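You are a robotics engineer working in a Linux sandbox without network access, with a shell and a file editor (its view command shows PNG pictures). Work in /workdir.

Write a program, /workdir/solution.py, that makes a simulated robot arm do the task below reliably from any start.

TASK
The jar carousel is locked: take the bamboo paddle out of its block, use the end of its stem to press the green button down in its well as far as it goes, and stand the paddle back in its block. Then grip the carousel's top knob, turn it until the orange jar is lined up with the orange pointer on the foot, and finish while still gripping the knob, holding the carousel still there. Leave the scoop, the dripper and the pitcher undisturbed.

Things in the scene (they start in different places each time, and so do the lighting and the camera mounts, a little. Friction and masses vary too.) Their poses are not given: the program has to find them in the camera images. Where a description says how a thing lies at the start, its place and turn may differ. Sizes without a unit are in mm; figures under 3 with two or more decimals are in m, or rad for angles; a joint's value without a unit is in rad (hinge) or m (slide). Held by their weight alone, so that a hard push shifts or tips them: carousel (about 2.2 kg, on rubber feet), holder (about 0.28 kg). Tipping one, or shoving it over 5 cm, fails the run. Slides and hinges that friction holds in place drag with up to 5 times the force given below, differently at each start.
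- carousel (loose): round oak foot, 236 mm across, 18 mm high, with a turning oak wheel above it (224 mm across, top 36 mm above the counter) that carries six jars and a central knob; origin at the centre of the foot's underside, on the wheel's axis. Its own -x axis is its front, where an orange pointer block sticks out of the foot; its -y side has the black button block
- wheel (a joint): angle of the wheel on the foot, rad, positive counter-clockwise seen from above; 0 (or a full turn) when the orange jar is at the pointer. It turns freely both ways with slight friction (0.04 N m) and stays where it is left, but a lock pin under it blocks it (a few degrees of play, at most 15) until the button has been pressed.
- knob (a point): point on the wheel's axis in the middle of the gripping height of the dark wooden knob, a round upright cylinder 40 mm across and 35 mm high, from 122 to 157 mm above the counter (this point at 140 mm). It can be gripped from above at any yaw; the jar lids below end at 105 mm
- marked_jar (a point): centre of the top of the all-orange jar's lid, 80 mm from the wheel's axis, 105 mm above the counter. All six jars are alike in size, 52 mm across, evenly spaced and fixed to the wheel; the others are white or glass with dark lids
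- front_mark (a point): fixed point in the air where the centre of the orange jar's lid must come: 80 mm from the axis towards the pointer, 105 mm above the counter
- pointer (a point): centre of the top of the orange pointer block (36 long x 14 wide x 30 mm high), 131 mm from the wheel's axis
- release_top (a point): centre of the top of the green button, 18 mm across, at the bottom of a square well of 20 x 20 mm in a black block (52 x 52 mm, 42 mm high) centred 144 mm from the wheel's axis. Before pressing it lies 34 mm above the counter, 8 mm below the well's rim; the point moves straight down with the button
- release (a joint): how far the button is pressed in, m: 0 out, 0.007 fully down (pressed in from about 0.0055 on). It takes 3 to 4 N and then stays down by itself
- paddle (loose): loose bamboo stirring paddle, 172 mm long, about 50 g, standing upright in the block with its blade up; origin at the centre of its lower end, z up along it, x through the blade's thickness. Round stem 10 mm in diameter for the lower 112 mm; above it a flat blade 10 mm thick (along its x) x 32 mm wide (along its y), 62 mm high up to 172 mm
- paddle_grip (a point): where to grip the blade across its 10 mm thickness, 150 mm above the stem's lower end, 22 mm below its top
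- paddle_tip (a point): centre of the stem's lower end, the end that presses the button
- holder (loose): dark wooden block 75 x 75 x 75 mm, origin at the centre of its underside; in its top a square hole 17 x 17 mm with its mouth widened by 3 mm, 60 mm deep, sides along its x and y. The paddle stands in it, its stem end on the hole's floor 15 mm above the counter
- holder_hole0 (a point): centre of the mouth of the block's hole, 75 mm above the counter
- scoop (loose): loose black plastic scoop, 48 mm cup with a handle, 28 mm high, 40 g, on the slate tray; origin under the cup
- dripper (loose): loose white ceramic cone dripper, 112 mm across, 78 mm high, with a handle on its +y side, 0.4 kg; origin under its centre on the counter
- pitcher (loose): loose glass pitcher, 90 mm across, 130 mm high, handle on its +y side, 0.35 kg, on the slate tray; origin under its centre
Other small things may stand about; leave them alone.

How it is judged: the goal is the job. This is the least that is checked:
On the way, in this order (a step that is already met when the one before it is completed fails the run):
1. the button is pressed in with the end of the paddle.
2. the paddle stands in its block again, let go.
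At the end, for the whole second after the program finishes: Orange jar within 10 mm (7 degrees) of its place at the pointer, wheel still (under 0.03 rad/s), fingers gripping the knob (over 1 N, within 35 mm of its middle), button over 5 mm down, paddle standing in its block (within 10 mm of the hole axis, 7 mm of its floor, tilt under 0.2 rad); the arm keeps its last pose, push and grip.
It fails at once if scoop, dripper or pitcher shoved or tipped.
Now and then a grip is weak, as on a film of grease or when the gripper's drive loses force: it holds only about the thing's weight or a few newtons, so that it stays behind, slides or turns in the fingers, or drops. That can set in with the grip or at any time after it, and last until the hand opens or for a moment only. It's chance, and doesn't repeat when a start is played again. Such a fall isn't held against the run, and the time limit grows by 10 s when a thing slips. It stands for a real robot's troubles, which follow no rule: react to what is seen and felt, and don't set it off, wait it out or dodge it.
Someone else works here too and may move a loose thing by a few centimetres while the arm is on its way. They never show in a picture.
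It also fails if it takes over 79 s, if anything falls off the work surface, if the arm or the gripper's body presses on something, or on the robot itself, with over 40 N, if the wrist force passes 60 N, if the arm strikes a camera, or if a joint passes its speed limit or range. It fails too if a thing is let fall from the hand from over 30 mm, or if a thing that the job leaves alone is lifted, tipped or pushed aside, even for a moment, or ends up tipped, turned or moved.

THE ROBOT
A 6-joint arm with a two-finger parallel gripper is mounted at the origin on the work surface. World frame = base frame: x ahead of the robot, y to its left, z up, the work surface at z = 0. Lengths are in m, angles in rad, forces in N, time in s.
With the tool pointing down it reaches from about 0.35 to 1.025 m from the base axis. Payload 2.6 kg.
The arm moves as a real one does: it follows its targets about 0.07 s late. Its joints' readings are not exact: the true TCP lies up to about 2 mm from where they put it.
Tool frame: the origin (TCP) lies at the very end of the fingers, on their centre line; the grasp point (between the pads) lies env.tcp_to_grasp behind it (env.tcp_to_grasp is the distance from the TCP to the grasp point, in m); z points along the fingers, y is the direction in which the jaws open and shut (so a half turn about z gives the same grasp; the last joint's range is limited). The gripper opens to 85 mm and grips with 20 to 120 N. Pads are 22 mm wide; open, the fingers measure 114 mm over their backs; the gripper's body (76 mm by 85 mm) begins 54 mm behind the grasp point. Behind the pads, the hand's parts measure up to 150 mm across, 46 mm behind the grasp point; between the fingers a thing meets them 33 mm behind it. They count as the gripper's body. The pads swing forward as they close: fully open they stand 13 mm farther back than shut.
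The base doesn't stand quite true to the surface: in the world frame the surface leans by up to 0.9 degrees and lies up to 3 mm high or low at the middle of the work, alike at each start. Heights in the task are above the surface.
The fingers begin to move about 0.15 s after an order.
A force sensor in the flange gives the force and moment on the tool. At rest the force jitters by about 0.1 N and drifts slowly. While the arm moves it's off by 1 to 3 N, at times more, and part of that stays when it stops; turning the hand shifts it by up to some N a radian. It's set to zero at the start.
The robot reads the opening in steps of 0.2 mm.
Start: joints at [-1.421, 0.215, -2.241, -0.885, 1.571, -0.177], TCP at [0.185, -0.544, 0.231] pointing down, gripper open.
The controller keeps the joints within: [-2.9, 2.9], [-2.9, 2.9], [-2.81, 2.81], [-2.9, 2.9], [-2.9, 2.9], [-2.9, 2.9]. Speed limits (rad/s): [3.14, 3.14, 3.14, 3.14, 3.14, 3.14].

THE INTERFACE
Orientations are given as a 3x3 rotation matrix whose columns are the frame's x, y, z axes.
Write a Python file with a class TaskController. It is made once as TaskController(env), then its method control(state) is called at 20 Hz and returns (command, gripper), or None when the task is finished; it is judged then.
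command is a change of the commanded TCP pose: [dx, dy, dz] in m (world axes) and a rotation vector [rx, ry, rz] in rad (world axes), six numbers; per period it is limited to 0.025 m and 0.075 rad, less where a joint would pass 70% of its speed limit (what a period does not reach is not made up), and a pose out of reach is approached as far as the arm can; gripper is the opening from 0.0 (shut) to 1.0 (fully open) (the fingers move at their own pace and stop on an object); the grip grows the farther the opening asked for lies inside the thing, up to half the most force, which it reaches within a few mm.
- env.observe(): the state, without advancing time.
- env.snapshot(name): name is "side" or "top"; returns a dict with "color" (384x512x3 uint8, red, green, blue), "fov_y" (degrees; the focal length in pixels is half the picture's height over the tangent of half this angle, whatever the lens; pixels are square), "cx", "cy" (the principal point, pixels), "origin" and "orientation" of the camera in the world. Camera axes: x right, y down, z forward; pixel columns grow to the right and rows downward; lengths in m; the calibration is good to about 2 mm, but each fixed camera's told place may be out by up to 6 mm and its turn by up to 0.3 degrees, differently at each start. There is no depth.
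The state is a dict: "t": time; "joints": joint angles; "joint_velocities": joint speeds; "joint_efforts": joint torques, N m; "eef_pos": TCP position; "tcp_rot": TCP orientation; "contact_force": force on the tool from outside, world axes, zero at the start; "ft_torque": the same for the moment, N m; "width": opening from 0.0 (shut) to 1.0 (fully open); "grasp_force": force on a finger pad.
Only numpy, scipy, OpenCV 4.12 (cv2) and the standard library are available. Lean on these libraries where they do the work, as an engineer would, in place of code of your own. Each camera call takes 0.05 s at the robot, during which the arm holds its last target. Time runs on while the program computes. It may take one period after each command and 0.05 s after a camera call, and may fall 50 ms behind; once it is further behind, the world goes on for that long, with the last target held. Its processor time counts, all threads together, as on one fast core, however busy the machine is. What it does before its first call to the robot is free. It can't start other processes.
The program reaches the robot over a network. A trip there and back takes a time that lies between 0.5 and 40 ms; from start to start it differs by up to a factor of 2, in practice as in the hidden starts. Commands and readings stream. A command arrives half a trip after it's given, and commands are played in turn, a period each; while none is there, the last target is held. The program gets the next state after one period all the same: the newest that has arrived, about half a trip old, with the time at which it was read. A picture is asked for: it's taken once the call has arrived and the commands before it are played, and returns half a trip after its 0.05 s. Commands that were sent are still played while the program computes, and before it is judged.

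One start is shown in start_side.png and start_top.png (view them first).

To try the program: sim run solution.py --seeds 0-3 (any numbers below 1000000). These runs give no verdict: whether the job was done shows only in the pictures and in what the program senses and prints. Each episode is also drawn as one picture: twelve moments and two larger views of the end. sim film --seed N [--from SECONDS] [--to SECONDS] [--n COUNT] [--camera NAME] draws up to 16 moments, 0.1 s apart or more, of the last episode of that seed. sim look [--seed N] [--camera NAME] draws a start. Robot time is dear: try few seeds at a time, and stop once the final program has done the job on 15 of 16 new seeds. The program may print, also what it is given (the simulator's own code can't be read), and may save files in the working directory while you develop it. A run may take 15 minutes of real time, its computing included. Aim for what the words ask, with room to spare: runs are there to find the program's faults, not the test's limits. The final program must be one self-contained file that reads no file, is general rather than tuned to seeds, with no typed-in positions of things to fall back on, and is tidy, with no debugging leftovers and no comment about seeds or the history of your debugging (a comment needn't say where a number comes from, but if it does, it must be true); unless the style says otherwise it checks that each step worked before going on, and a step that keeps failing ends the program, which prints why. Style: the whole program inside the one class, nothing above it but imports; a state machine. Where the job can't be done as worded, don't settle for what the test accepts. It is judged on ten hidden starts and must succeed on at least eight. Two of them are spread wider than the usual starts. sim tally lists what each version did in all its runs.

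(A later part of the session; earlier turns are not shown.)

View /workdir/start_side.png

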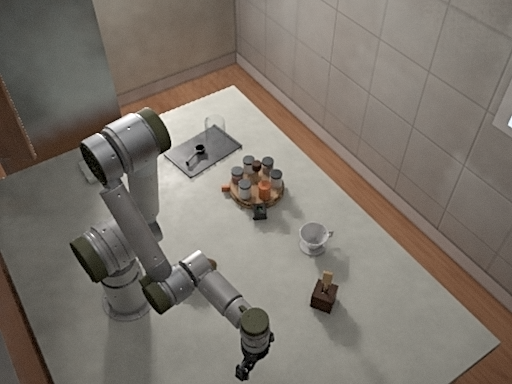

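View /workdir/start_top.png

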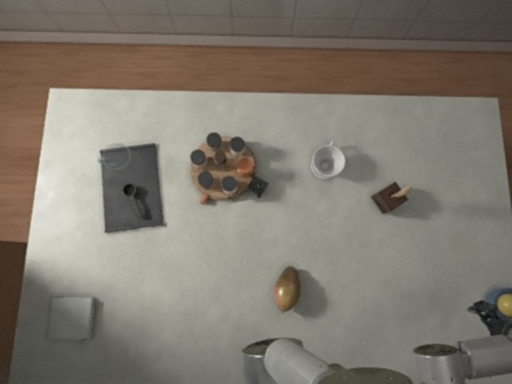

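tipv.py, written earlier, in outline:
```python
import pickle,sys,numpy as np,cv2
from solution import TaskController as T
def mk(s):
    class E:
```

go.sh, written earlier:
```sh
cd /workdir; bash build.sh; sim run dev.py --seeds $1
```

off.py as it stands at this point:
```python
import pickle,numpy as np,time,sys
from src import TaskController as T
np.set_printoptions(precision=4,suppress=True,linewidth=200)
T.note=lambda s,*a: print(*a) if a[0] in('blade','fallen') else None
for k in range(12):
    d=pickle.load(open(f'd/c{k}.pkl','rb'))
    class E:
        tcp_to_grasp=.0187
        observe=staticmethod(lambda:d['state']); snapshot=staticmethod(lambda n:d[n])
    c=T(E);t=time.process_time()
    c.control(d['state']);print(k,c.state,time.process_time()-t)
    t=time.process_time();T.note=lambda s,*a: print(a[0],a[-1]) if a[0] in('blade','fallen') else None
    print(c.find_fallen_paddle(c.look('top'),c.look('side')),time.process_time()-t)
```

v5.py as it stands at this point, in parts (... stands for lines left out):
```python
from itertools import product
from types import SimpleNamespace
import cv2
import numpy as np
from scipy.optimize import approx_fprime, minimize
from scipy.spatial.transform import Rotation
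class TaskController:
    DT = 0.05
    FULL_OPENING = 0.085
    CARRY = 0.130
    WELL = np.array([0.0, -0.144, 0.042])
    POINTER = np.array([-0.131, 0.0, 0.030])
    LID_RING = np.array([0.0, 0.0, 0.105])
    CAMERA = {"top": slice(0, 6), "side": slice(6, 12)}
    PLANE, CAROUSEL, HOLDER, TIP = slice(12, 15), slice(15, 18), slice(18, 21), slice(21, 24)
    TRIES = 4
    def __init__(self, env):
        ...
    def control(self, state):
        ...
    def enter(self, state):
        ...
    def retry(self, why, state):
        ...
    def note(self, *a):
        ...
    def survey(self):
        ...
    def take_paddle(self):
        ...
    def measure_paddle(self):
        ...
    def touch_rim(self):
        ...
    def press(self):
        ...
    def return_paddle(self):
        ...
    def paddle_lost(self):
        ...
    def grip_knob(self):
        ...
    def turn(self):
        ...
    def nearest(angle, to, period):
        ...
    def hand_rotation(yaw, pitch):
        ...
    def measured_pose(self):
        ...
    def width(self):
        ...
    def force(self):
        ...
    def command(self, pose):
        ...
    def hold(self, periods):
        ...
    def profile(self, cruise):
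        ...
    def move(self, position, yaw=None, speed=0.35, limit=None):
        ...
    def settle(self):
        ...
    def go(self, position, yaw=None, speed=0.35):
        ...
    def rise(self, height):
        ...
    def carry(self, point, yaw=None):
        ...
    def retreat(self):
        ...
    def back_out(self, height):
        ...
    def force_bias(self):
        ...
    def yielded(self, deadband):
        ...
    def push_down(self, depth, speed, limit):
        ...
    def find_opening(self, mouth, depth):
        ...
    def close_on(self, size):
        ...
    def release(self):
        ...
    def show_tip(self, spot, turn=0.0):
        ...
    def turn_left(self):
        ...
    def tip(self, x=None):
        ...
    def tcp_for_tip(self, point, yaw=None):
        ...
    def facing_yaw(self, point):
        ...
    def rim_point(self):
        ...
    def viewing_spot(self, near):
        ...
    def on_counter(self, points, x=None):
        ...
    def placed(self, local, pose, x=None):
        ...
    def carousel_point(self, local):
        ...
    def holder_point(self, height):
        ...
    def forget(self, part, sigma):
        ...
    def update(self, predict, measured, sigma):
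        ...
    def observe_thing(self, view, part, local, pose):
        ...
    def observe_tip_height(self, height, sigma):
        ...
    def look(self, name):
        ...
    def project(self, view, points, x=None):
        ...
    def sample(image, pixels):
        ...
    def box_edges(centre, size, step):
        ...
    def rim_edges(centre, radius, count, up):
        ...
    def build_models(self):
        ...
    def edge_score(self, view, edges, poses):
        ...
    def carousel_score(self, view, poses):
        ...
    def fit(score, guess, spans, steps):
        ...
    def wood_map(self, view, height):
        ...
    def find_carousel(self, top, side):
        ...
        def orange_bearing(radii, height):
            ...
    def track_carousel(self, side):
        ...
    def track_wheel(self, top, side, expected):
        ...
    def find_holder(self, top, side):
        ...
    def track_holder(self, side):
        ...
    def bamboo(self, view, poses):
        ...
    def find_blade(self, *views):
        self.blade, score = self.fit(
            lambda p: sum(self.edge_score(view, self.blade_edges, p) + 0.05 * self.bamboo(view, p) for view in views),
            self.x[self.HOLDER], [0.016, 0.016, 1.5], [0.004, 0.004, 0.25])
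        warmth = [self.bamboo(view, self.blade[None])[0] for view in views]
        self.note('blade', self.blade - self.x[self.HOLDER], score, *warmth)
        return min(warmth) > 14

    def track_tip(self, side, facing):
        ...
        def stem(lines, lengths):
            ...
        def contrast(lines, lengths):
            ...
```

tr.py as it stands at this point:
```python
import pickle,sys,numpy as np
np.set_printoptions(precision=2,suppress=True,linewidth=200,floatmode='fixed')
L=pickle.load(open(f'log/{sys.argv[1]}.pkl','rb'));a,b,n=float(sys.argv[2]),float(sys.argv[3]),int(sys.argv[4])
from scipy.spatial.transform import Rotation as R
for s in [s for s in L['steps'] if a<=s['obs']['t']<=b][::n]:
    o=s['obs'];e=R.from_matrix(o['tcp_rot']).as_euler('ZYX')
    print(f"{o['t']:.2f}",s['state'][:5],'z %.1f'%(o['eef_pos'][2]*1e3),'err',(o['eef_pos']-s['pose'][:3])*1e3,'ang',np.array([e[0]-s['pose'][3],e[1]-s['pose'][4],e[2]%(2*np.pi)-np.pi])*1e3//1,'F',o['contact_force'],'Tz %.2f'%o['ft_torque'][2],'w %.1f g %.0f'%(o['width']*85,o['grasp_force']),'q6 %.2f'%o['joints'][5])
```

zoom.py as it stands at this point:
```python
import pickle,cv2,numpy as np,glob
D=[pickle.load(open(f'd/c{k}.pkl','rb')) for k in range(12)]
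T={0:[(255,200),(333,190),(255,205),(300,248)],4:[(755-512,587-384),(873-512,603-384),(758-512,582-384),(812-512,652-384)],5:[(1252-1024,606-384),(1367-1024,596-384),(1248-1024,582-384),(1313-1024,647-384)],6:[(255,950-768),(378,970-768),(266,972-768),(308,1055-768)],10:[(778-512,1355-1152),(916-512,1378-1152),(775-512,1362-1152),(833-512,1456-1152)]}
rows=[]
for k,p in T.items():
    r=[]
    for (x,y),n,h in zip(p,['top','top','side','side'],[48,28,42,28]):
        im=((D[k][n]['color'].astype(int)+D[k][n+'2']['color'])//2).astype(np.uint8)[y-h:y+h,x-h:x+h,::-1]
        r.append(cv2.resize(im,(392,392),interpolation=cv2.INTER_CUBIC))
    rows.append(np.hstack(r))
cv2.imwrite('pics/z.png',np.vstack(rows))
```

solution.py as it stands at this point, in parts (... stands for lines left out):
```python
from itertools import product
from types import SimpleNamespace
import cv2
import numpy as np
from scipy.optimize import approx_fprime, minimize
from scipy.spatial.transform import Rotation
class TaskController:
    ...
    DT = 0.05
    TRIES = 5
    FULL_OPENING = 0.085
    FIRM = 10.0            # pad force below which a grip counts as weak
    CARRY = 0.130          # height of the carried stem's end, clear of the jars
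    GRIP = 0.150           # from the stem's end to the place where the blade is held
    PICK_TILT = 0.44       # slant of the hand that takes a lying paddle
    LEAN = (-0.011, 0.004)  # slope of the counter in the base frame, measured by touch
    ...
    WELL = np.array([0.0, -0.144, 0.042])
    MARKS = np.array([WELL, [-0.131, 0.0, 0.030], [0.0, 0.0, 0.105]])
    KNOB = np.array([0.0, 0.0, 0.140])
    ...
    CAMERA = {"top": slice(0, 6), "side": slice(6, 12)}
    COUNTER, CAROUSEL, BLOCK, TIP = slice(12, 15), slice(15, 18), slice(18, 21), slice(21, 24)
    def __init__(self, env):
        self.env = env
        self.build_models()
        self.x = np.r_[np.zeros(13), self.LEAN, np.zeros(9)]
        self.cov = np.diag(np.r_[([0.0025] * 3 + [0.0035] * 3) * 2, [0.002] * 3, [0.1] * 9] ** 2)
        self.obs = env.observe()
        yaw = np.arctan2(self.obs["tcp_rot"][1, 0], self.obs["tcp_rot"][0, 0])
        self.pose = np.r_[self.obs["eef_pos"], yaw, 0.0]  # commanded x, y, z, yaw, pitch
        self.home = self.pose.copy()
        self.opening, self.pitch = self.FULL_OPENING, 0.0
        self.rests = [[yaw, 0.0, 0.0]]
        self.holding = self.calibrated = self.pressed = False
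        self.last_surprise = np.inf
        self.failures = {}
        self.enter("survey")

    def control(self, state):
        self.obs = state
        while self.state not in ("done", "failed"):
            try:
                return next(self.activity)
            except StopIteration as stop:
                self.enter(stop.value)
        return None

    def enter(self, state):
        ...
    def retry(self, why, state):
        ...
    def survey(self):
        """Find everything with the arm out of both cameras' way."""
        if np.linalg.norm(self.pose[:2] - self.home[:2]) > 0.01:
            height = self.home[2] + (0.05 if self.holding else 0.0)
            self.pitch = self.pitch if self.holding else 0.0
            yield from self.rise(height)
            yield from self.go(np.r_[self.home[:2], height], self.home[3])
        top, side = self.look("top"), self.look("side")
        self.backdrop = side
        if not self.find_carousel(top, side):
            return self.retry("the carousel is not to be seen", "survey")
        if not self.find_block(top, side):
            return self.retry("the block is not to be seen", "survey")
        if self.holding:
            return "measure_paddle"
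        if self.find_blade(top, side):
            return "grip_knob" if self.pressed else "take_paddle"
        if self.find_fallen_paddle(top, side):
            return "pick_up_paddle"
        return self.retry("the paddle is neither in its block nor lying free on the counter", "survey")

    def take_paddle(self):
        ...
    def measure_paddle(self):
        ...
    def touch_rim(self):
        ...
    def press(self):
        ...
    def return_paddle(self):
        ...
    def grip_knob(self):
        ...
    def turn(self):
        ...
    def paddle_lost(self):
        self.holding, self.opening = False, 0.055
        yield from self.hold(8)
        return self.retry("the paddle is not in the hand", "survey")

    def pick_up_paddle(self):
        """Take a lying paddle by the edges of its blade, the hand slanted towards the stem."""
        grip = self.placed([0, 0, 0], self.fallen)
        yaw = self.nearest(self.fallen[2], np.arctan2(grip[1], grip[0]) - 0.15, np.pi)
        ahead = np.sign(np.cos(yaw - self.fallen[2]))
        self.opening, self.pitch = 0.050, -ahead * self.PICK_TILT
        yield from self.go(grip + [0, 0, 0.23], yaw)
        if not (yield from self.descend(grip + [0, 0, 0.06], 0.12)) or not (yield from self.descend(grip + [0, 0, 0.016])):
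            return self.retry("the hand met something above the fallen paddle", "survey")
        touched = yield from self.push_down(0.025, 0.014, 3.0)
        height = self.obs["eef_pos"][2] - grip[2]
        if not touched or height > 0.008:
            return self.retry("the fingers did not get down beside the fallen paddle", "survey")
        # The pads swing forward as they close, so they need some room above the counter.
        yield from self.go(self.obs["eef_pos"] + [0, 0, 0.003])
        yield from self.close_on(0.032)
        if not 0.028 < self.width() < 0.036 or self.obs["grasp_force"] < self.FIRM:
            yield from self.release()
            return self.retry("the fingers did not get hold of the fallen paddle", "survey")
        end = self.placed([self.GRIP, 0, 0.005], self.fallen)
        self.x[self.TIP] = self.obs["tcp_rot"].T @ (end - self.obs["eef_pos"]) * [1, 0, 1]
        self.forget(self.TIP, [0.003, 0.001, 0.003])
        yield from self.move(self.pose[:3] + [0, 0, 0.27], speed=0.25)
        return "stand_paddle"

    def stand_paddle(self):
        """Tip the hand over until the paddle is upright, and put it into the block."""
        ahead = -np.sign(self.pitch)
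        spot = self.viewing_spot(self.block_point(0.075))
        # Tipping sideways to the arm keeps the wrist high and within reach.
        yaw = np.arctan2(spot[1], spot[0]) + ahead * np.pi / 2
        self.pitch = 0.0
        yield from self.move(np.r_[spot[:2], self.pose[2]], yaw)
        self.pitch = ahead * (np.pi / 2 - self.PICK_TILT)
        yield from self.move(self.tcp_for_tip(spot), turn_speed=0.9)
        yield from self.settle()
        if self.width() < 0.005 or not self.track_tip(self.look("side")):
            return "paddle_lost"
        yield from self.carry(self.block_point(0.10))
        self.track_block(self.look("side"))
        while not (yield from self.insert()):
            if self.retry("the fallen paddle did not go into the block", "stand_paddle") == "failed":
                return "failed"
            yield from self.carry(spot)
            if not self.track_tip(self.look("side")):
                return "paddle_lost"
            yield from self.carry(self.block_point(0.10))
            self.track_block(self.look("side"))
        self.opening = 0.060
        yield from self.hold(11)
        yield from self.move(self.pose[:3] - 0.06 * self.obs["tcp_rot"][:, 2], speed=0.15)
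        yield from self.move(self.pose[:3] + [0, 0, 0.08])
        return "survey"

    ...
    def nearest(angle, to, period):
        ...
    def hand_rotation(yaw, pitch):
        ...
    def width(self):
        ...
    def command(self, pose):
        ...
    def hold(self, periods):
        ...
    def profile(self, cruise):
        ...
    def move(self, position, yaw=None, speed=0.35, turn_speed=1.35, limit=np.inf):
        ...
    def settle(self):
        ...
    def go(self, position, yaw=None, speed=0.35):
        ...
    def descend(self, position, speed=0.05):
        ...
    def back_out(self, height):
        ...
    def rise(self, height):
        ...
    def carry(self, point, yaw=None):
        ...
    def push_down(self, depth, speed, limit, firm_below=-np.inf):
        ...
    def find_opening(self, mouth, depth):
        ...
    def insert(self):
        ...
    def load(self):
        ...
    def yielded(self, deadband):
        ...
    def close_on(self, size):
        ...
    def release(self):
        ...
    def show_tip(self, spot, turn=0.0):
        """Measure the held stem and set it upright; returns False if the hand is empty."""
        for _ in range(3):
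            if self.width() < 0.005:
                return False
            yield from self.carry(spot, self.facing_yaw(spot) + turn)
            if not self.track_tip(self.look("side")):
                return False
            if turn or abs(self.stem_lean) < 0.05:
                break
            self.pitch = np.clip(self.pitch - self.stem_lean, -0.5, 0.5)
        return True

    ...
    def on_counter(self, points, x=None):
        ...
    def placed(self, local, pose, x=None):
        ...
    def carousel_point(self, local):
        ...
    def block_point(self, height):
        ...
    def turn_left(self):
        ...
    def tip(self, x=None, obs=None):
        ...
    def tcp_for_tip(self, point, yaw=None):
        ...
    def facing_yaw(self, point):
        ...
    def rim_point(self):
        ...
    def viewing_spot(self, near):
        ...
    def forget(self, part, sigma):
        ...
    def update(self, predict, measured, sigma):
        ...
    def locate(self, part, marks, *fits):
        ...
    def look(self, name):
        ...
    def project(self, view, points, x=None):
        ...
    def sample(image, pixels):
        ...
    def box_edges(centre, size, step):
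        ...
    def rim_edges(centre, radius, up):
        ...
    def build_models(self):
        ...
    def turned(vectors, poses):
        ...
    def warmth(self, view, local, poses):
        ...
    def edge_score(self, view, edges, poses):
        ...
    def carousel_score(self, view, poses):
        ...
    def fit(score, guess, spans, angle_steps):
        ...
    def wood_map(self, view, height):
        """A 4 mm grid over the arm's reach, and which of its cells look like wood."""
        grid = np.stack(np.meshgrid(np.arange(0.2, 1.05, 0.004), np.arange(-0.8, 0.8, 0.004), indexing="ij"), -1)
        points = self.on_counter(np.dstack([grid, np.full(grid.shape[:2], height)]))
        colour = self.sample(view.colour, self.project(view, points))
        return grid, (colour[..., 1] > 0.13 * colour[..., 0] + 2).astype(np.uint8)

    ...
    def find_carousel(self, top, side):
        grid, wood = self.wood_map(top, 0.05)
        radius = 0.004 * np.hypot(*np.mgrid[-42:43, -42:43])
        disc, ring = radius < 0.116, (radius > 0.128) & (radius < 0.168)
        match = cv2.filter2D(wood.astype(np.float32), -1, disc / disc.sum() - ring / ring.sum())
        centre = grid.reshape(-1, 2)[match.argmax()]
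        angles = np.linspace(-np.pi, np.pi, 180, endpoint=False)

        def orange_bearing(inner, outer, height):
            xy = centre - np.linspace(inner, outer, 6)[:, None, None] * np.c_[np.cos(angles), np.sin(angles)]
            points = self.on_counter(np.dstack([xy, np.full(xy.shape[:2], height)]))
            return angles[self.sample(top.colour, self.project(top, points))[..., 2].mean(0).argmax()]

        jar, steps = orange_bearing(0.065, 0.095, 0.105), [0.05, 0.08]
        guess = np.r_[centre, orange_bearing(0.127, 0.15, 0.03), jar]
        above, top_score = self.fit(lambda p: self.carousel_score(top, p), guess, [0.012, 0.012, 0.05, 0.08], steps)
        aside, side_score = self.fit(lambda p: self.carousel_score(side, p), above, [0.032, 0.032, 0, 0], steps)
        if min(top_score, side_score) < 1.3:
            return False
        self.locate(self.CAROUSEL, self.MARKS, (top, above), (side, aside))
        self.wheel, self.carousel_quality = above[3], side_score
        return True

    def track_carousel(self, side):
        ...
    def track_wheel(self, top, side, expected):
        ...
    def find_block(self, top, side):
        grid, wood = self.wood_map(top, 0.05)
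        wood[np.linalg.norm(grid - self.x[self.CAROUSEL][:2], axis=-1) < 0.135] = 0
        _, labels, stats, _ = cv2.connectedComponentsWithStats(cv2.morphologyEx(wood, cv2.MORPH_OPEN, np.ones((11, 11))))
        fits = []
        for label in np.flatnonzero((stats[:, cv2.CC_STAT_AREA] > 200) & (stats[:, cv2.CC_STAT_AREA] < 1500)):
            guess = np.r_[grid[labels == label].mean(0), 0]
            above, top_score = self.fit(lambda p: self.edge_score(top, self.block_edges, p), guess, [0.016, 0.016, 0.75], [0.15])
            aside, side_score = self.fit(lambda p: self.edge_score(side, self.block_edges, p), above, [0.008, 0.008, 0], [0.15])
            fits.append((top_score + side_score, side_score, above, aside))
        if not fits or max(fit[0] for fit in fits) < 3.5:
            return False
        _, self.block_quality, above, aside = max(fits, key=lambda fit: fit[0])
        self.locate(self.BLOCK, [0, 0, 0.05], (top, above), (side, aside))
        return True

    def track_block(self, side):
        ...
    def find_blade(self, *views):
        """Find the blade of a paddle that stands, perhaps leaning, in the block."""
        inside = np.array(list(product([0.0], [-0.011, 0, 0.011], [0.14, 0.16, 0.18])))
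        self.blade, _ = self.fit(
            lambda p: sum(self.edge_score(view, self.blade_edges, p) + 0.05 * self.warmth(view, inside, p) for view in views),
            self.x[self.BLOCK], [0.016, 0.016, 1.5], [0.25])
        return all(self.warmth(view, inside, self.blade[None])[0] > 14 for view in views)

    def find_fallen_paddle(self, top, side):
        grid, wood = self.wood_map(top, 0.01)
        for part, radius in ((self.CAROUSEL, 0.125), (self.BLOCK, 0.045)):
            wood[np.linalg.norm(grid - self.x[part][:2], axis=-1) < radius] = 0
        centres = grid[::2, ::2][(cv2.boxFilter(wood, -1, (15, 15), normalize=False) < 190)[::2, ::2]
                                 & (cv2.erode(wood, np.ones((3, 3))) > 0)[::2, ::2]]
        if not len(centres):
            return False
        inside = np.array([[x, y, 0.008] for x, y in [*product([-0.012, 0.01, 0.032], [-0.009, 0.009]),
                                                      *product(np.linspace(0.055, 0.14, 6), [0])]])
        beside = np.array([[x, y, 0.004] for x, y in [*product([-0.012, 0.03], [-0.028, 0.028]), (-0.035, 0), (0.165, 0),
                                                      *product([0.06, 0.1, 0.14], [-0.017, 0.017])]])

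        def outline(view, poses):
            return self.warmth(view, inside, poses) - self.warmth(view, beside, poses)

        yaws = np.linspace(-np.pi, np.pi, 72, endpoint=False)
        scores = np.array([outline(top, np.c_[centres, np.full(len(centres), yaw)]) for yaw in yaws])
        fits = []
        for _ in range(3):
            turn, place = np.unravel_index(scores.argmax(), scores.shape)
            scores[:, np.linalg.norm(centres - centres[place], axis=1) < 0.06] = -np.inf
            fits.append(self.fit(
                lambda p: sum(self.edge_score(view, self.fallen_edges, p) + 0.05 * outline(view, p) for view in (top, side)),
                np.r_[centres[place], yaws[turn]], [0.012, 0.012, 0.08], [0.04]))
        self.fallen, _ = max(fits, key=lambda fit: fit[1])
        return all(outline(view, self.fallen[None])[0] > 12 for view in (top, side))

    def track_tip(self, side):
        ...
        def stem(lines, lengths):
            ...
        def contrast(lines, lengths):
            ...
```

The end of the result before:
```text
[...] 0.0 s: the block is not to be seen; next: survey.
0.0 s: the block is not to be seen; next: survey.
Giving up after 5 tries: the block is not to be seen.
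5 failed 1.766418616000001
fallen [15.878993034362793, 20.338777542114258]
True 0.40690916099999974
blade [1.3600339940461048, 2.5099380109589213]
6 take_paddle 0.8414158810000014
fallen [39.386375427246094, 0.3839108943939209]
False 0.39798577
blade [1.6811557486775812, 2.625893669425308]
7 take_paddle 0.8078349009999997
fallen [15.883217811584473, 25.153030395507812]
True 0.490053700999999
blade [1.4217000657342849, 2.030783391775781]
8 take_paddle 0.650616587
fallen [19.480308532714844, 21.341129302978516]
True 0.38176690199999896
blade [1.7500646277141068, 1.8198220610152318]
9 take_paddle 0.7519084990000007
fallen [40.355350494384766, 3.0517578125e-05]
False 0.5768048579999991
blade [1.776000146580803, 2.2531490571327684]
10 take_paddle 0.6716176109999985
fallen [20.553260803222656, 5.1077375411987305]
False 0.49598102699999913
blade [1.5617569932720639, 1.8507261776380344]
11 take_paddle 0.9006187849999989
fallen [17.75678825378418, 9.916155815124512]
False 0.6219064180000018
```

```bash
cd /workdir; cat > marg.py <<'E'
import pickle,numpy as np,glob,cv2
from src import TaskController as T
np.set_printoptions(precision=3,suppress=True,linewidth=200)
T.note=lambda *a:None
ims=[]
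for f in sorted(glob.glob('log/*.pkl')):
    S=pickle.load(open(f,'rb'))['shots']
    class E:
        tcp_to_grasp=.0187
        observe=staticmethod(lambda:S[0]['obs']); snapshot=staticmethod(lambda n:S[0]['shot'])
    c=T(E);c.x=S[2]['x'];v=c.look('top')
    g=np.stack(np.meshgrid(np.arange(-.03,.031,.004),np.arange(-.03,.031,.004),[.075]),-1).reshape(-1,3)
    col=c.sample(v.colour,c.project(v,c.placed(g,c.x[c.BLOCK]))[None])[0]
    r=col[:,1]/col[:,0];ct=v.colour[140:300,100:420].reshape(-1,3);ct=ct[ct[:,0]>110]
    print(f,'ratio 10/50',np.percentile(r,[10,50]),'R-B',np.median(col[:,1]).round(1),'lum',np.median(col[:,0]).round(),'counter',np.percentile(ct[:,1],[5,50,90]))
E
python marg.py
```

```text
log/339652.pkl ratio 10/50 [0.33  0.421] R-B 24.4 lum 56.0 counter [-1.064  0.128  1.326]
log/340754.pkl ratio 10/50 [0.253 0.293] R-B 16.8 lum 58.0 counter [-1.324 -0.415  0.447]
log/343314.pkl ratio 10/50 [0.261 0.316] R-B 19.1 lum 58.0 counter [-3.584 -0.359  0.647]
log/348717.pkl ratio 10/50 [0.297 0.345] R-B 18.2 lum 51.0 counter [-3.772 -0.274  0.663]
log/349114.pkl ratio 10/50 [0.216 0.243] R-B 15.7 lum 64.0 counter [-1.116 -0.229  0.555]
log/351148.pkl ratio 10/50 [0.346 0.398] R-B 24.6 lum 61.0 counter [-2.204 -1.059 -0.052]
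log/352055.pkl ratio 10/50 [0.293 0.341] R-B 20.6 lum 59.0 counter [-4.064 -0.982  0.025]
log/352099.pkl ratio 10/50 [0.327 0.382] R-B 21.6 lum 55.0 counter [-1.008  0.047  1.195]
log/352406.pkl ratio 10/50 [0.326 0.39 ] R-B 19.5 lum 49.0 counter [-1.935 -0.624  0.312]
log/358899.pkl ratio 10/50 [0.282 0.353] R-B 22.0 lum 60.0 counter [-2.093 -0.763  0.436]
log/360026.pkl ratio 10/50 [0.243 0.292] R-B 18.0 lum 61.0 counter [-1.298 -0.309  0.724]
log/366164.pkl ratio 10/50 [0.291 0.344] R-B 20.8 lum 59.0 counter [-3.639 -1.907 -0.611]
log/372027.pkl ratio 10/50 [0.343 0.431] R-B 24.9 lum 56.0 counter [-2.382 -0.88   0.422]
log/372759.pkl ratio 10/50 [0.279 0.316] R-B 18.5 lum 58.0 counter [-1.887 -0.962 -0.178]
log/376762.pkl ratio 10/50 [0.247 0.276] R-B 19.3 lum 70.0 counter [-0.788  0.139  1.086]
log/378616.pkl ratio 10/50 [0.236 0.264] R-B 16.9 lum 63.0 counter [-2.375 -0.625  0.625]
log/379305.pkl ratio 10/50 [0.158 0.182] R-B 14.3 lum 78.0 counter [-3.242 -2.127  0.292]
```

```bash
cd /workdir; cat > edl.py <<'E'
s=open('/workdir/src.py').read()
def rep(a,b,new):
    global s
    i=s.index(a);j=s.index(b,i);s=s[:i]+new+s[j:]
def sub(a,b):
    global s
    assert a in s,a
    s=s.replace(a,b)
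def save(): open('/workdir/src.py','w').write(s)
E
cat > ed.py <<'E'
from edl import *
sub("> 0.13 * colour[..., 0] + 2).astype(np.uint8)\n",'''> 0.03 * colour[..., 0] + 4).astype(np.uint8)

    @staticmethod
    def patches(grid, wood, radius, count):
        """The centres of the best patches of wood of about this radius that have none around them."""
        distance = 0.004 * np.hypot(*np.mgrid[-42:43, -42:43])
        disc, ring = distance < radius, np.abs(distance - radius - 0.032) < 0.018
        match = cv2.filter2D(wood.astype(np.float32), -1, disc / disc.sum() - ring / ring.sum())
        for _ in range(count):
            centre = grid.reshape(-1, 2)[match.argmax()]
            match[np.linalg.norm(grid - centre, axis=-1) < 2 * radius] = -1
            yield centre
''')
rep('''        grid, wood = self.wood_map(top, 0.05)
        radius''','        angles = np.linspace','''        centre, = self.patches(*self.wood_map(top, 0.05), 0.116, 1)
''')
rep("        _, labels, stats","            above, top_score = self.fit(lambda p: self.edge_score(top, self.block",'''        fits = []
        for centre in self.patches(grid, wood, 0.04, 4):
            guess = np.r_[centre, 0]
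''')
sub("if not fits or max(fit[0] for fit in fits) < 3.5:\n            return False\n        _, self.block_quality, above, aside = max(fits, key=lambda fit: fit[0])","score, self.block_quality, above, aside = max(fits, key=lambda fit: fit[0])\n        if score < 3.5:\n            return False")
rep("        centres = grid[::2","        if not len(centres)",'''        new = cv2.erode(wood, np.ones((3, 3))) > cv2.dilate(self.wood_before, np.ones((5, 5)))
        centres = grid[::2, ::2][new[::2, ::2]]
''')
sub('''        if self.find_blade(top, side):
''','''        if self.find_blade(top, side):
            self.wood_before = self.wood_map(top, 0.01)[1]
''')
sub("        if self.find_fallen_paddle(top, side):","        if self.wood_before is not None and self.find_fallen_paddle(top, side):")
sub("        self.last_surprise = np.inf\n","        self.last_surprise, self.wood_before = np.inf, None\n")
save()
E
python ed.py; sed -i "s/in('blade','fallen')/in('block',)/g; s/print(a\[0\],a\[-1\])/print(*a)/; /find_fallen/d" off.py; OMP_NUM_THREADS=1 python off.py; echo "measure_paddle 0 -0.10 0" > DROP; sed -i 's/if s.state == when\[0\]:/if s.state == when[0]:/' wrap.txt; echo "touch_rim 0 -0.12 0" > DROP; bash go.sh 17
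```

```text
block 4.977615590080383 2.4735054410244954 1.8946468343219807 1.9367027793321165
0 take_paddle 0.9122597479999999
block 5.377831067916904 2.504484558193683 1.3517231990635463 1.5415136882208142
1 take_paddle 0.8909129120000001
block 5.184274248295217 2.563313497265412 1.5698002248465008 1.9985322063815287
2 take_paddle 0.8701050049999997
block 6.270989001391342 2.011996768143678 1.6410088900277784 1.341198720589295
3 take_paddle 0.8605619090000003
block 5.358975531344715 2.416774147100423 1.269222721201553 1.3393796001107539
4 take_paddle 0.8718843669999998
block 6.507437111657866 1.08231186058423 1.1548094355754845 1.8224666446816131
5 take_paddle 0.729459844
block 6.815379082416424 2.2701198375141507 1.3410804210043061 1.3710602397095442
6 take_paddle 0.6158432440000006
block 6.567203227654929 2.141274120724896 1.2425367815940267 1.5431029074110985
7 take_paddle 0.6507083370000002
block 6.02206261978893 2.0115727938420798 2.0451263285168224 1.33311247822579
8 take_paddle 0.6504098439999995
block 5.922070116654557 2.4690026617158147 1.3728268911284283 1.3342850452092105
9 take_paddle 0.7034898770000009
block 4.7222414104922805 2.404073795991386 1.6262584695277706 1.4327775382196117
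10 take_paddle 0.631931754
block 5.447080383545304 1.603943699733941 1.9030513514927399 1.185213877633264
11 take_paddle 0.6679097289999998
seed 17: ran (56.91 s, 3.62 s of it while the program computed)
  peaks (forces smoothed over 0.04 s; joint_speed as a share of its limit): {'wrist_N': 1.98, 'joint_speed': 0.61}
  printed:
    0.0 -> survey
    0.0 carousel [ 0.5597 -0.0007 -0.0834  1.1056] [ 0.0031 -0.0077 -0.0009 -0.0076] 2.4757 2.9107
    0.0 block 6.1068 2.0548 1.2965 1.4082
    0.0 blade [-0.0009 -0.     -0.3079] 7.9493 [37.332008361816406, 38.85709762573242] [1.8951163614289617, 2.2446827236404037]
    0.0 -> take_paddle
    2.8 track block [0.0009 0.0001 0.0267] 3.2913 3.2055
    3.8 track block [ 0.0009 -0.0001  0.0244] 3.2939 3.2055
    5.4 track block [ 0.0008 -0.0004  0.0276] 3.0393 3.2055
    8.0 -> measure_paddle
    9.1 tip [-0.0056  0.002 ] 0.156 24.0149 [-0.0045  0.0039 -0.0023]
    10.9 tip [0.0049 0.007 ] 0.1485 26.2806 [ 0.0021 -0.0015  0.0053]
    10.9 -> touch_rim
    FORCED DROP at [ 0.5543 -0.2726  0.1213]
    19.4 rim False -0.0212
    20.0 s: the stem did not meet the well's rim where it should; next: measure_paddle.
    20.0 -> measure_paddle
    20.0 -> paddle_lost
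    20.5 s: the paddle is not in the hand; next: survey.
    20.5 -> survey
    23.2 carousel [ 0.5648 -0.0081 -0.0797  1.1082] [ 0.0007 -0.0001 -0.0085 -0.0005] 2.4811 2.9008
    23.2 block 6.4736 2.0067 1.1499 1.612
    23.2 blade [-0.0164 -0.0049  1.3153] 3.9508 [16.748226165771484, 14.75238037109375] [1.2374053922703883, 1.1383497842992898]
    23.2 -> take_paddle
    25.5 track block [ 0.0007 -0.0001  0.0201] 3.6165 3.5146
    26.5 track block [ 0.0003 -0.0003  0.0193] 3.523 3.5146
    28.1 track block [ 0.0004 -0.0001  0.0275] 3.0883 3.5146
    30.8 s: the fingers missed the blade; next: survey.
    30.8 -> survey
    32.9 carousel [ 0.5652 -0.0083 -0.0804  1.1073] [ 0.0001  0.0001 -0.0049 -0.0027] 2.4912 2.9048
    32.9 block 6.4738 2.1088 1.1703 1.6325
    32.9 blade [-0.0167 -0.0045  1.3223] 3.8536 [16.87441635131836, 13.485149383544922] [1.1916321592340058, 1.1439844901031715]
    32.9 s: the paddle is neither in its block nor lying free on the counter; next: survey.
    32.9 -> survey
    32.9 carousel [ 0.5653 -0.0082 -0.0792  1.1069] [-0.0008 -0.0002  0.001  -0.0065] 2.4929 2.9022
    32.9 block 6.467 2.2071 1.2117 1.652
    32.9 blade [-0.0172 -0.0057  1.266 ] 3.8204 [16.40343475341797, 13.490797996520996] [1.1287695817254564, 1.19692259970079]
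    32.9 s: the paddle is neither in its block nor lying free on the counter; next: survey.
    32.9 -> survey
    32.9 carousel [ 0.5653 -0.0083 -0.0816  1.1078] [ 0.0003  0.0003  0.0001 -0.004 ] 2.4907 2.9043
    32.9 block 6.476 2.1972 1.2092 1.6586
    32.9 blade [-0.018  -0.0053  1.285 ] 3.8287 [16.51336669921875, 13.374838829040527] [1.0932420476510982, 1.2410063319084146]
    32.9 s: the paddle is neither in its block nor lying free on the counter; next: survey.
    32.9 -> survey
    32.9 carousel [ 0.5653 -0.0081 -0.0781  1.1068] [-0.0002 -0.0004 -0.0002 -0.0063] 2.4829 2.8947
    32.9 block 6.4594 2.1484 1.1845 1.6489
    32.9 blade [-0.0171 -0.0049  1.3103] 3.9159 [16.798542022705078, 14.32223892211914] [1.2007559497637976, 1.1591461418875895]
    32.9 -> take_paddle
    37.0 track block [ 0.0003 -0.0001  0.0219] 3.5978 3.5132
    38.0 track block [ 0.0003 -0.0002  0.0216] 3.5044 3.5132
    39.5 track block [0.0003 0.0002 0.0313] 3.0871 3.5132
    42.3 s: the fingers missed the blade; next: survey.
    42.3 -> survey
    44.4 carousel [ 0.5653 -0.008  -0.0784  1.1085] [ 0.0002 -0.0001 -0.0015 -0.0057] 2.4942 2.9044
    44.4 block 6.422 2.0611 1.4614 1.6531
    44.4 blade [-0.0177 -0.0052  1.2646] 3.8944 [16.525182723999023, 14.149145126342773] [1.1423772637359766, 1.218330052573823]
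    44.4 -> take_paddle
    47.1 track block [ 0.0004 -0.0001  0.0174] 3.6148 3.4814
    48.1 track block [ 0.0005 -0.0002  0.0149] 3.441 3.4814
    49.6 track block [0.0012 0.0002 0.0028] 3.1398 3.4814
    52.4 s: the fingers missed the blade; next: survey.
    52.4 -> survey
    54.5 carousel [ 0.5653 -0.0082 -0.0793  1.1081] [ 0.0003  0.0001 -0.0067 -0.0014] 2.4782 2.894
    54.5 block 6.4543 2.0775 1.4643 1.698
    54.5 blade [-0.0162 -0.0042  1.3309] 3.8798 [17.355878829956055, 13.53211784362793] [1.2326536577573326, 1.1027854787941918]
    54.5 s: the paddle is neither in its block nor lying free on the counter; next: survey.
    54.5 -> survey
    54.5 carousel [ 0.5654 -0.0082 -0.0795  1.1102] [-0.0005 -0.0002 -0.0034 -0.0117] 2.4778 2.8983
    54.5 block 6.466 2.1369 1.4304 1.6527
    54.5 blade [-0.0169 -0.0043  1.3157] 3.8889 [17.113216400146484, 13.649847030639648] [1.2075983517547433, 1.143112639521624]
    Giving up after 5 tries: the paddle is neither in its block nor lying free on the counter.
    54.5 -> failed
    log 379532 plane [-0.0007 -0.0117  0.0043] cams [ 0.0017  0.0023 -0.0029  0.0034 -0.0045  0.0002  0.0003  0.0015  0.0012 -0.0012 -0.      0.0005]
seed 17 drawn, picture: /workdir/pics/film_31_17.png
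1 run
```

View /workdir/pics/film_31_17.png

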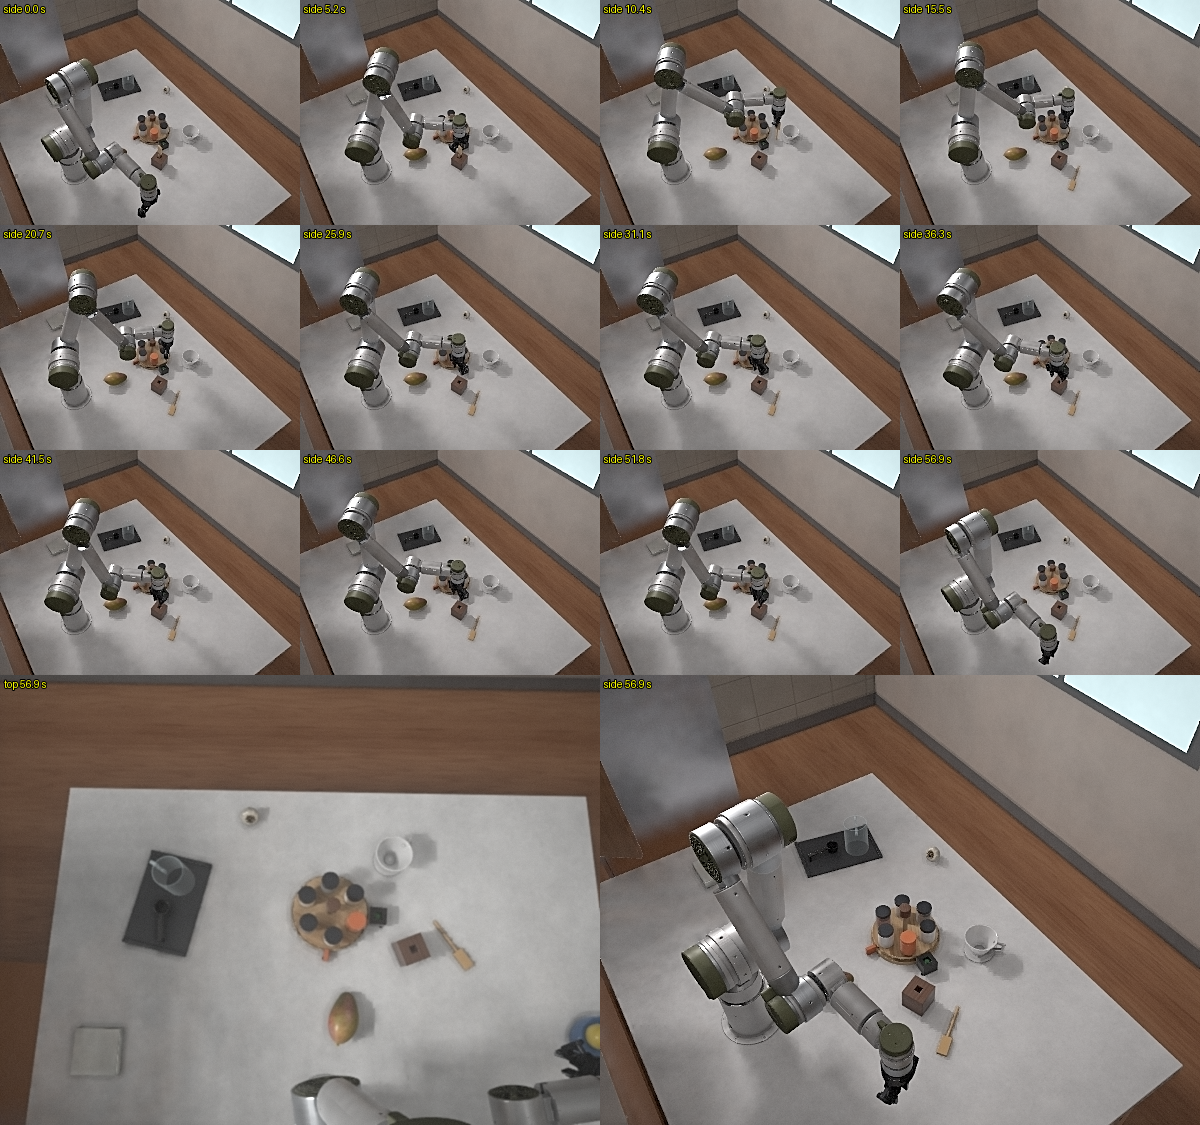

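```bash
cd /workdir; cat > ed.py <<'E'
from edl import *
rep("        self.note('blade'","    def find_fallen",'''        # Only the blade's top is seen against the counter rather than against the block.
        top = inside[inside[:, 2] > 0.17]
        self.note('blade', self.blade - self.x[self.BLOCK], _, [round(float(self.warmth(view, top, self.blade[None])[0])) for view in views]) #DEV
        return all(self.warmth(view, top, self.blade[None])[0] > 12 for view in views)

''')
sub('''        self.obs = state
        while''','''        self.obs = state
        if self.holding and self.width() < 0.004:
            self.enter("paddle_lost")
        while''')
sub('''            if self.width() < 0.005:
                return False
''','')
sub("if self.width() < 0.005 or not self.track_tip","if not self.track_tip")
sub('''        self.holding, self.opening = False, 0.055
        yield from self.hold(8)
''','''        self.holding, self.opening = False, 0.055
        yield from self.hold(4)
        yield from self.back_out(0.01)
''')
sub('''        self.forget(self.TIP, [0.003, 0.001, 0.003])
''','''        self.forget(self.TIP, [0.003, 0.001, 0.003])
        self.holding = True
''')
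sub('''        self.opening = 0.060
''','''        self.opening, self.holding = 0.060, False
''')
save()
E
python ed.py; cat > off2.py <<'E'
import pickle,numpy as np,glob,sys,cv2
from src import TaskController as T
np.set_printoptions(precision=4,suppress=True,linewidth=200)
T.note=lambda s,*a: print(*a) if a[0] in('blade','fallen') else None
def mk(S):
    cur={}
    class E:
        tcp_to_grasp=.0187
        observe=staticmethod(lambda:S[0]['obs']); snapshot=staticmethod(lambda n:cur['s']['shot'])
    c=T(E)
    def look(i): cur['s']=S[i];c.obs=S[i]['obs'];return c.look(S[i]['name'])
    return c,look
if len(sys.argv)>1:
    S=pickle.load(open(f'log/{sys.argv[1]}.pkl','rb'))['shots'];c,look=mk(S)
    c.x=S[2]['x'];c.wood_before=c.wood_map(look(0),.01)[1]
    i=[i for i,s in enumerate(S) if s['state']=='survey'][2];c.x=S[i+2]['x'] if len(S)>i+2 else S[i]['x'];t,sd=look(i),look(i+1)
    print(c.find_blade(t,sd),c.find_blade(sd),c.find_fallen_paddle(t,sd))
    from tipv import crop
    cv2.imwrite('pics/z.png',np.hstack([cv2.resize(crop(c,v,S[k],c.placed([.06,0,0],c.fallen),36,c.placed(c.fallen_edges[:,0],c.fallen)),None,fx=2,fy=2) for v,k in((t,i),(sd,i+1))]))
else:
  for f in sorted(glob.glob('log/*.pkl')):
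    S=pickle.load(open(f,'rb'))['shots'];c,look=mk(S);c.x=S[2]['x'];c.find_blade(look(0),look(1))
    k=[i for i,s in enumerate(S) if s['state']=='grip_knob']
    if k: c.x=S[k[0]]['x'];c.find_blade(look(k[0]))
E
python off2.py 379532; python off2.py | awk '{print $(NF-1),$NF}' | tr '\n' ';'
```

View /workdir/pics/z.png

```text
blade [-0.0164 -0.0049  1.3153] 3.9507855630175848 [14, 1]
blade [-0.0161 -0.0216  0.0334] 2.6042453724037538 [12]
fallen [(array([ 0.4232, -0.4182,  0.6383]), np.float64(7.045030654503258)), (array([ 0.5229, -0.3403, -2.4648]), np.float64(4.195802195782154)), (array([ 0.4379, -0.411 , -3.0908]), np.float64(3.4299429426512402))] [29.97962760925293, 40.639034271240234]
False False True
[36, 29];4.974072699889515 [30];[32, 30];4.446321282357802 [28];[28, 28];4.089034033189496 [24];[27, 24];2.9653202123748668 [20];[27, 28];4.573093171205462 [30];[32, 29];4.685509373029069 [32];[33, 25];2.7824771934922587 [25];[34, 36];3.391910203785632 [32];[30, 25];4.416151515276992 [28];[33, 40];4.8953503089139225 [39];[31, 20];4.64172933573103 [35];[28, 30];4.130724463743247 [31];[35, 29];4.057451012150809 [30];[35, 28];5.322524160016992 [28];[31, 29];5.123692198161752 [31];[35, 26];3.681331511324976 [24];[32, 47];5.102684074771629 [34];[36, 42];
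```

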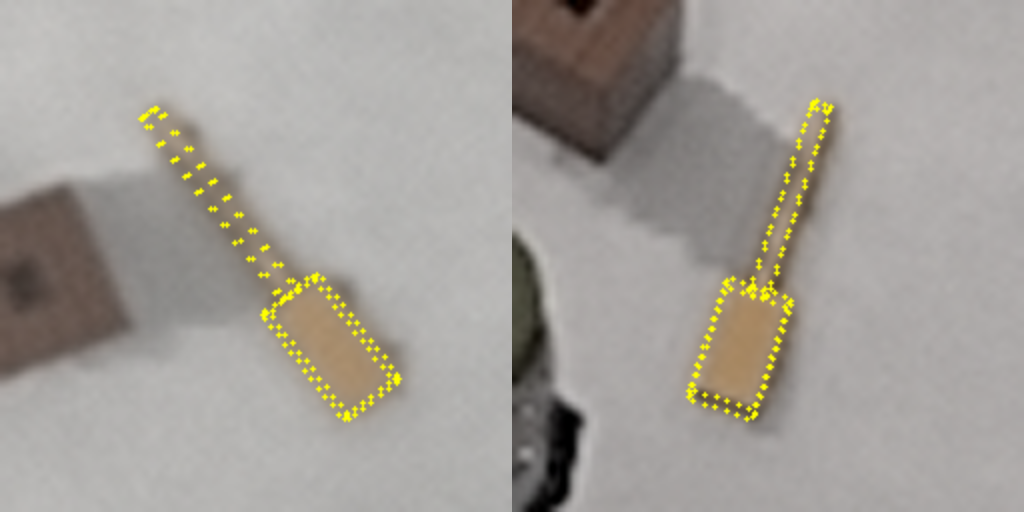

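```bash
cd /workdir; cat > ed.py <<'E'
from edl import *
sub("self.blade[None])[0] > 12 for","self.blade[None])[0] > 15 for")
sub("return all(outline(view, self.fallen[None])[0] > 12 for view in (top, side))","return outline(top, self.fallen[None])[0] > 15")
save()
E
python ed.py; bash go.sh 17 | grep -v "track "
```

```text
seed 17: stopped at 79.00 s: out of time (79.0 s, 1.79 s of it while the program computed)
  peaks (forces smoothed over 0.04 s; joint_speed as a share of its limit): {'wrist_N': 31.68, 'joint_speed': 0.56}
  printed:
    0.0 -> survey
    0.0 carousel [ 0.5597 -0.0007 -0.0834  1.1056] [ 0.0031 -0.0077 -0.0009 -0.0076] 2.4757 2.9107
    0.0 block 6.1068 2.0548 1.2965 1.4082
    0.0 blade [-0.0009 -0.     -0.3079] 7.9493 [36, 42]
    0.0 -> take_paddle
    7.8 -> measure_paddle
    9.0 tip [-0.0049  0.0083] 0.1565 24.405 [-0.0047  0.0041 -0.0028]
    10.7 tip [0.0046 0.0042] 0.1485 26.4059 [ 0.002  -0.0014  0.0053]
    10.7 -> touch_rim
    FORCED DROP at [ 0.5546 -0.2728  0.1213]
    13.2 -> paddle_lost
    13.8 s: the paddle is not in the hand; next: survey.
    13.8 -> survey
    15.7 carousel [ 0.5651 -0.0084 -0.081   1.1102] [ 0.0008  0.     -0.0074 -0.0016] 2.4769 2.8971
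    15.7 block 6.4899 1.9769 1.162 1.175
    15.7 blade [-0.0175 -0.0055  1.2926] 3.8854 [13, -1]
    15.7 fallen [(array([ 0.4368, -0.4378,  0.4164]), np.float64(7.397562552052028)), (array([ 0.5533, -0.3832, -2.6941]), np.float64(4.297013446413953)), (array([ 0.5133, -0.4151, -2.8693]), np.float64(3.096131823483584))] [30.625041961669922, 39.64872360229492]
    15.7 -> pick_up_paddle
    22.8 counter True 0.0017
    24.9 picked 0.0297 59.0943 [ 0.0002 -0.0001  0.0052]
    26.3 -> stand_paddle
    28.9 tip [-0.0003 -0.0116] 0.1575 26.8344 [ 0.0011 -0.001  -0.0033]
    31.4 blocked 0 0 [ 0.0027 -0.0014  0.0092]
    33.4 blocked 0 1 [ 0.0036 -0.0005  0.009 ]
    35.9 blocked 0 -1 [ 0.0051 -0.0087  0.0092]
    37.9 blocked 1 0 [ 0.0049 -0.0071  0.0094]
    39.7 resync [ 0.0032 -0.0038  0.0017]
    43.3 insert True [-0.0058  0.0054  0.0097]
    45.1 -> survey
    47.9 resync [-0.0029  0.004  -0.0016]
    48.6 carousel [ 0.5653 -0.0082 -0.0803  1.1076] [-0.0003 -0.0006 -0.0046 -0.0068] 2.4795 2.8856
    48.6 block 6.1214 2.2828 1.1725 1.2635
    48.6 blade [0.0001 0.0099 0.5914] 8.4197 [41, 42]
    48.6 -> take_paddle
    51.9 resync [-0.0317 -0.0334 -0.0003]
    55.0 s: the hand met something above the paddle; next: survey.
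    55.0 -> survey
    58.2 resync [-0.0173 -0.0174 -0.0005]
    58.6 carousel [ 0.5654 -0.0083 -0.0829  1.1074] [ 0.0002 -0.0001  0.0012 -0.0031] 2.4977 2.9348
    58.6 block 5.8519 2.1215 1.2436 1.2663
    58.6 blade [-0.0087 -0.0179  0.5475] 7.5268 [43, 36]
    58.6 -> take_paddle
    66.1 -> measure_paddle
    67.0 tip [0.0003 0.0347] 0.157 26.1929 [ 0.0015  0.0078 -0.0034]
    67.0 -> touch_rim
    71.2 rim True 0.0065
    71.8 -> press
    73.6 blocked 0 0 [-0.0042 -0.0042 -0.0002]
seed 17 drawn, picture: /workdir/pics/film_32_17.png
1 run
```

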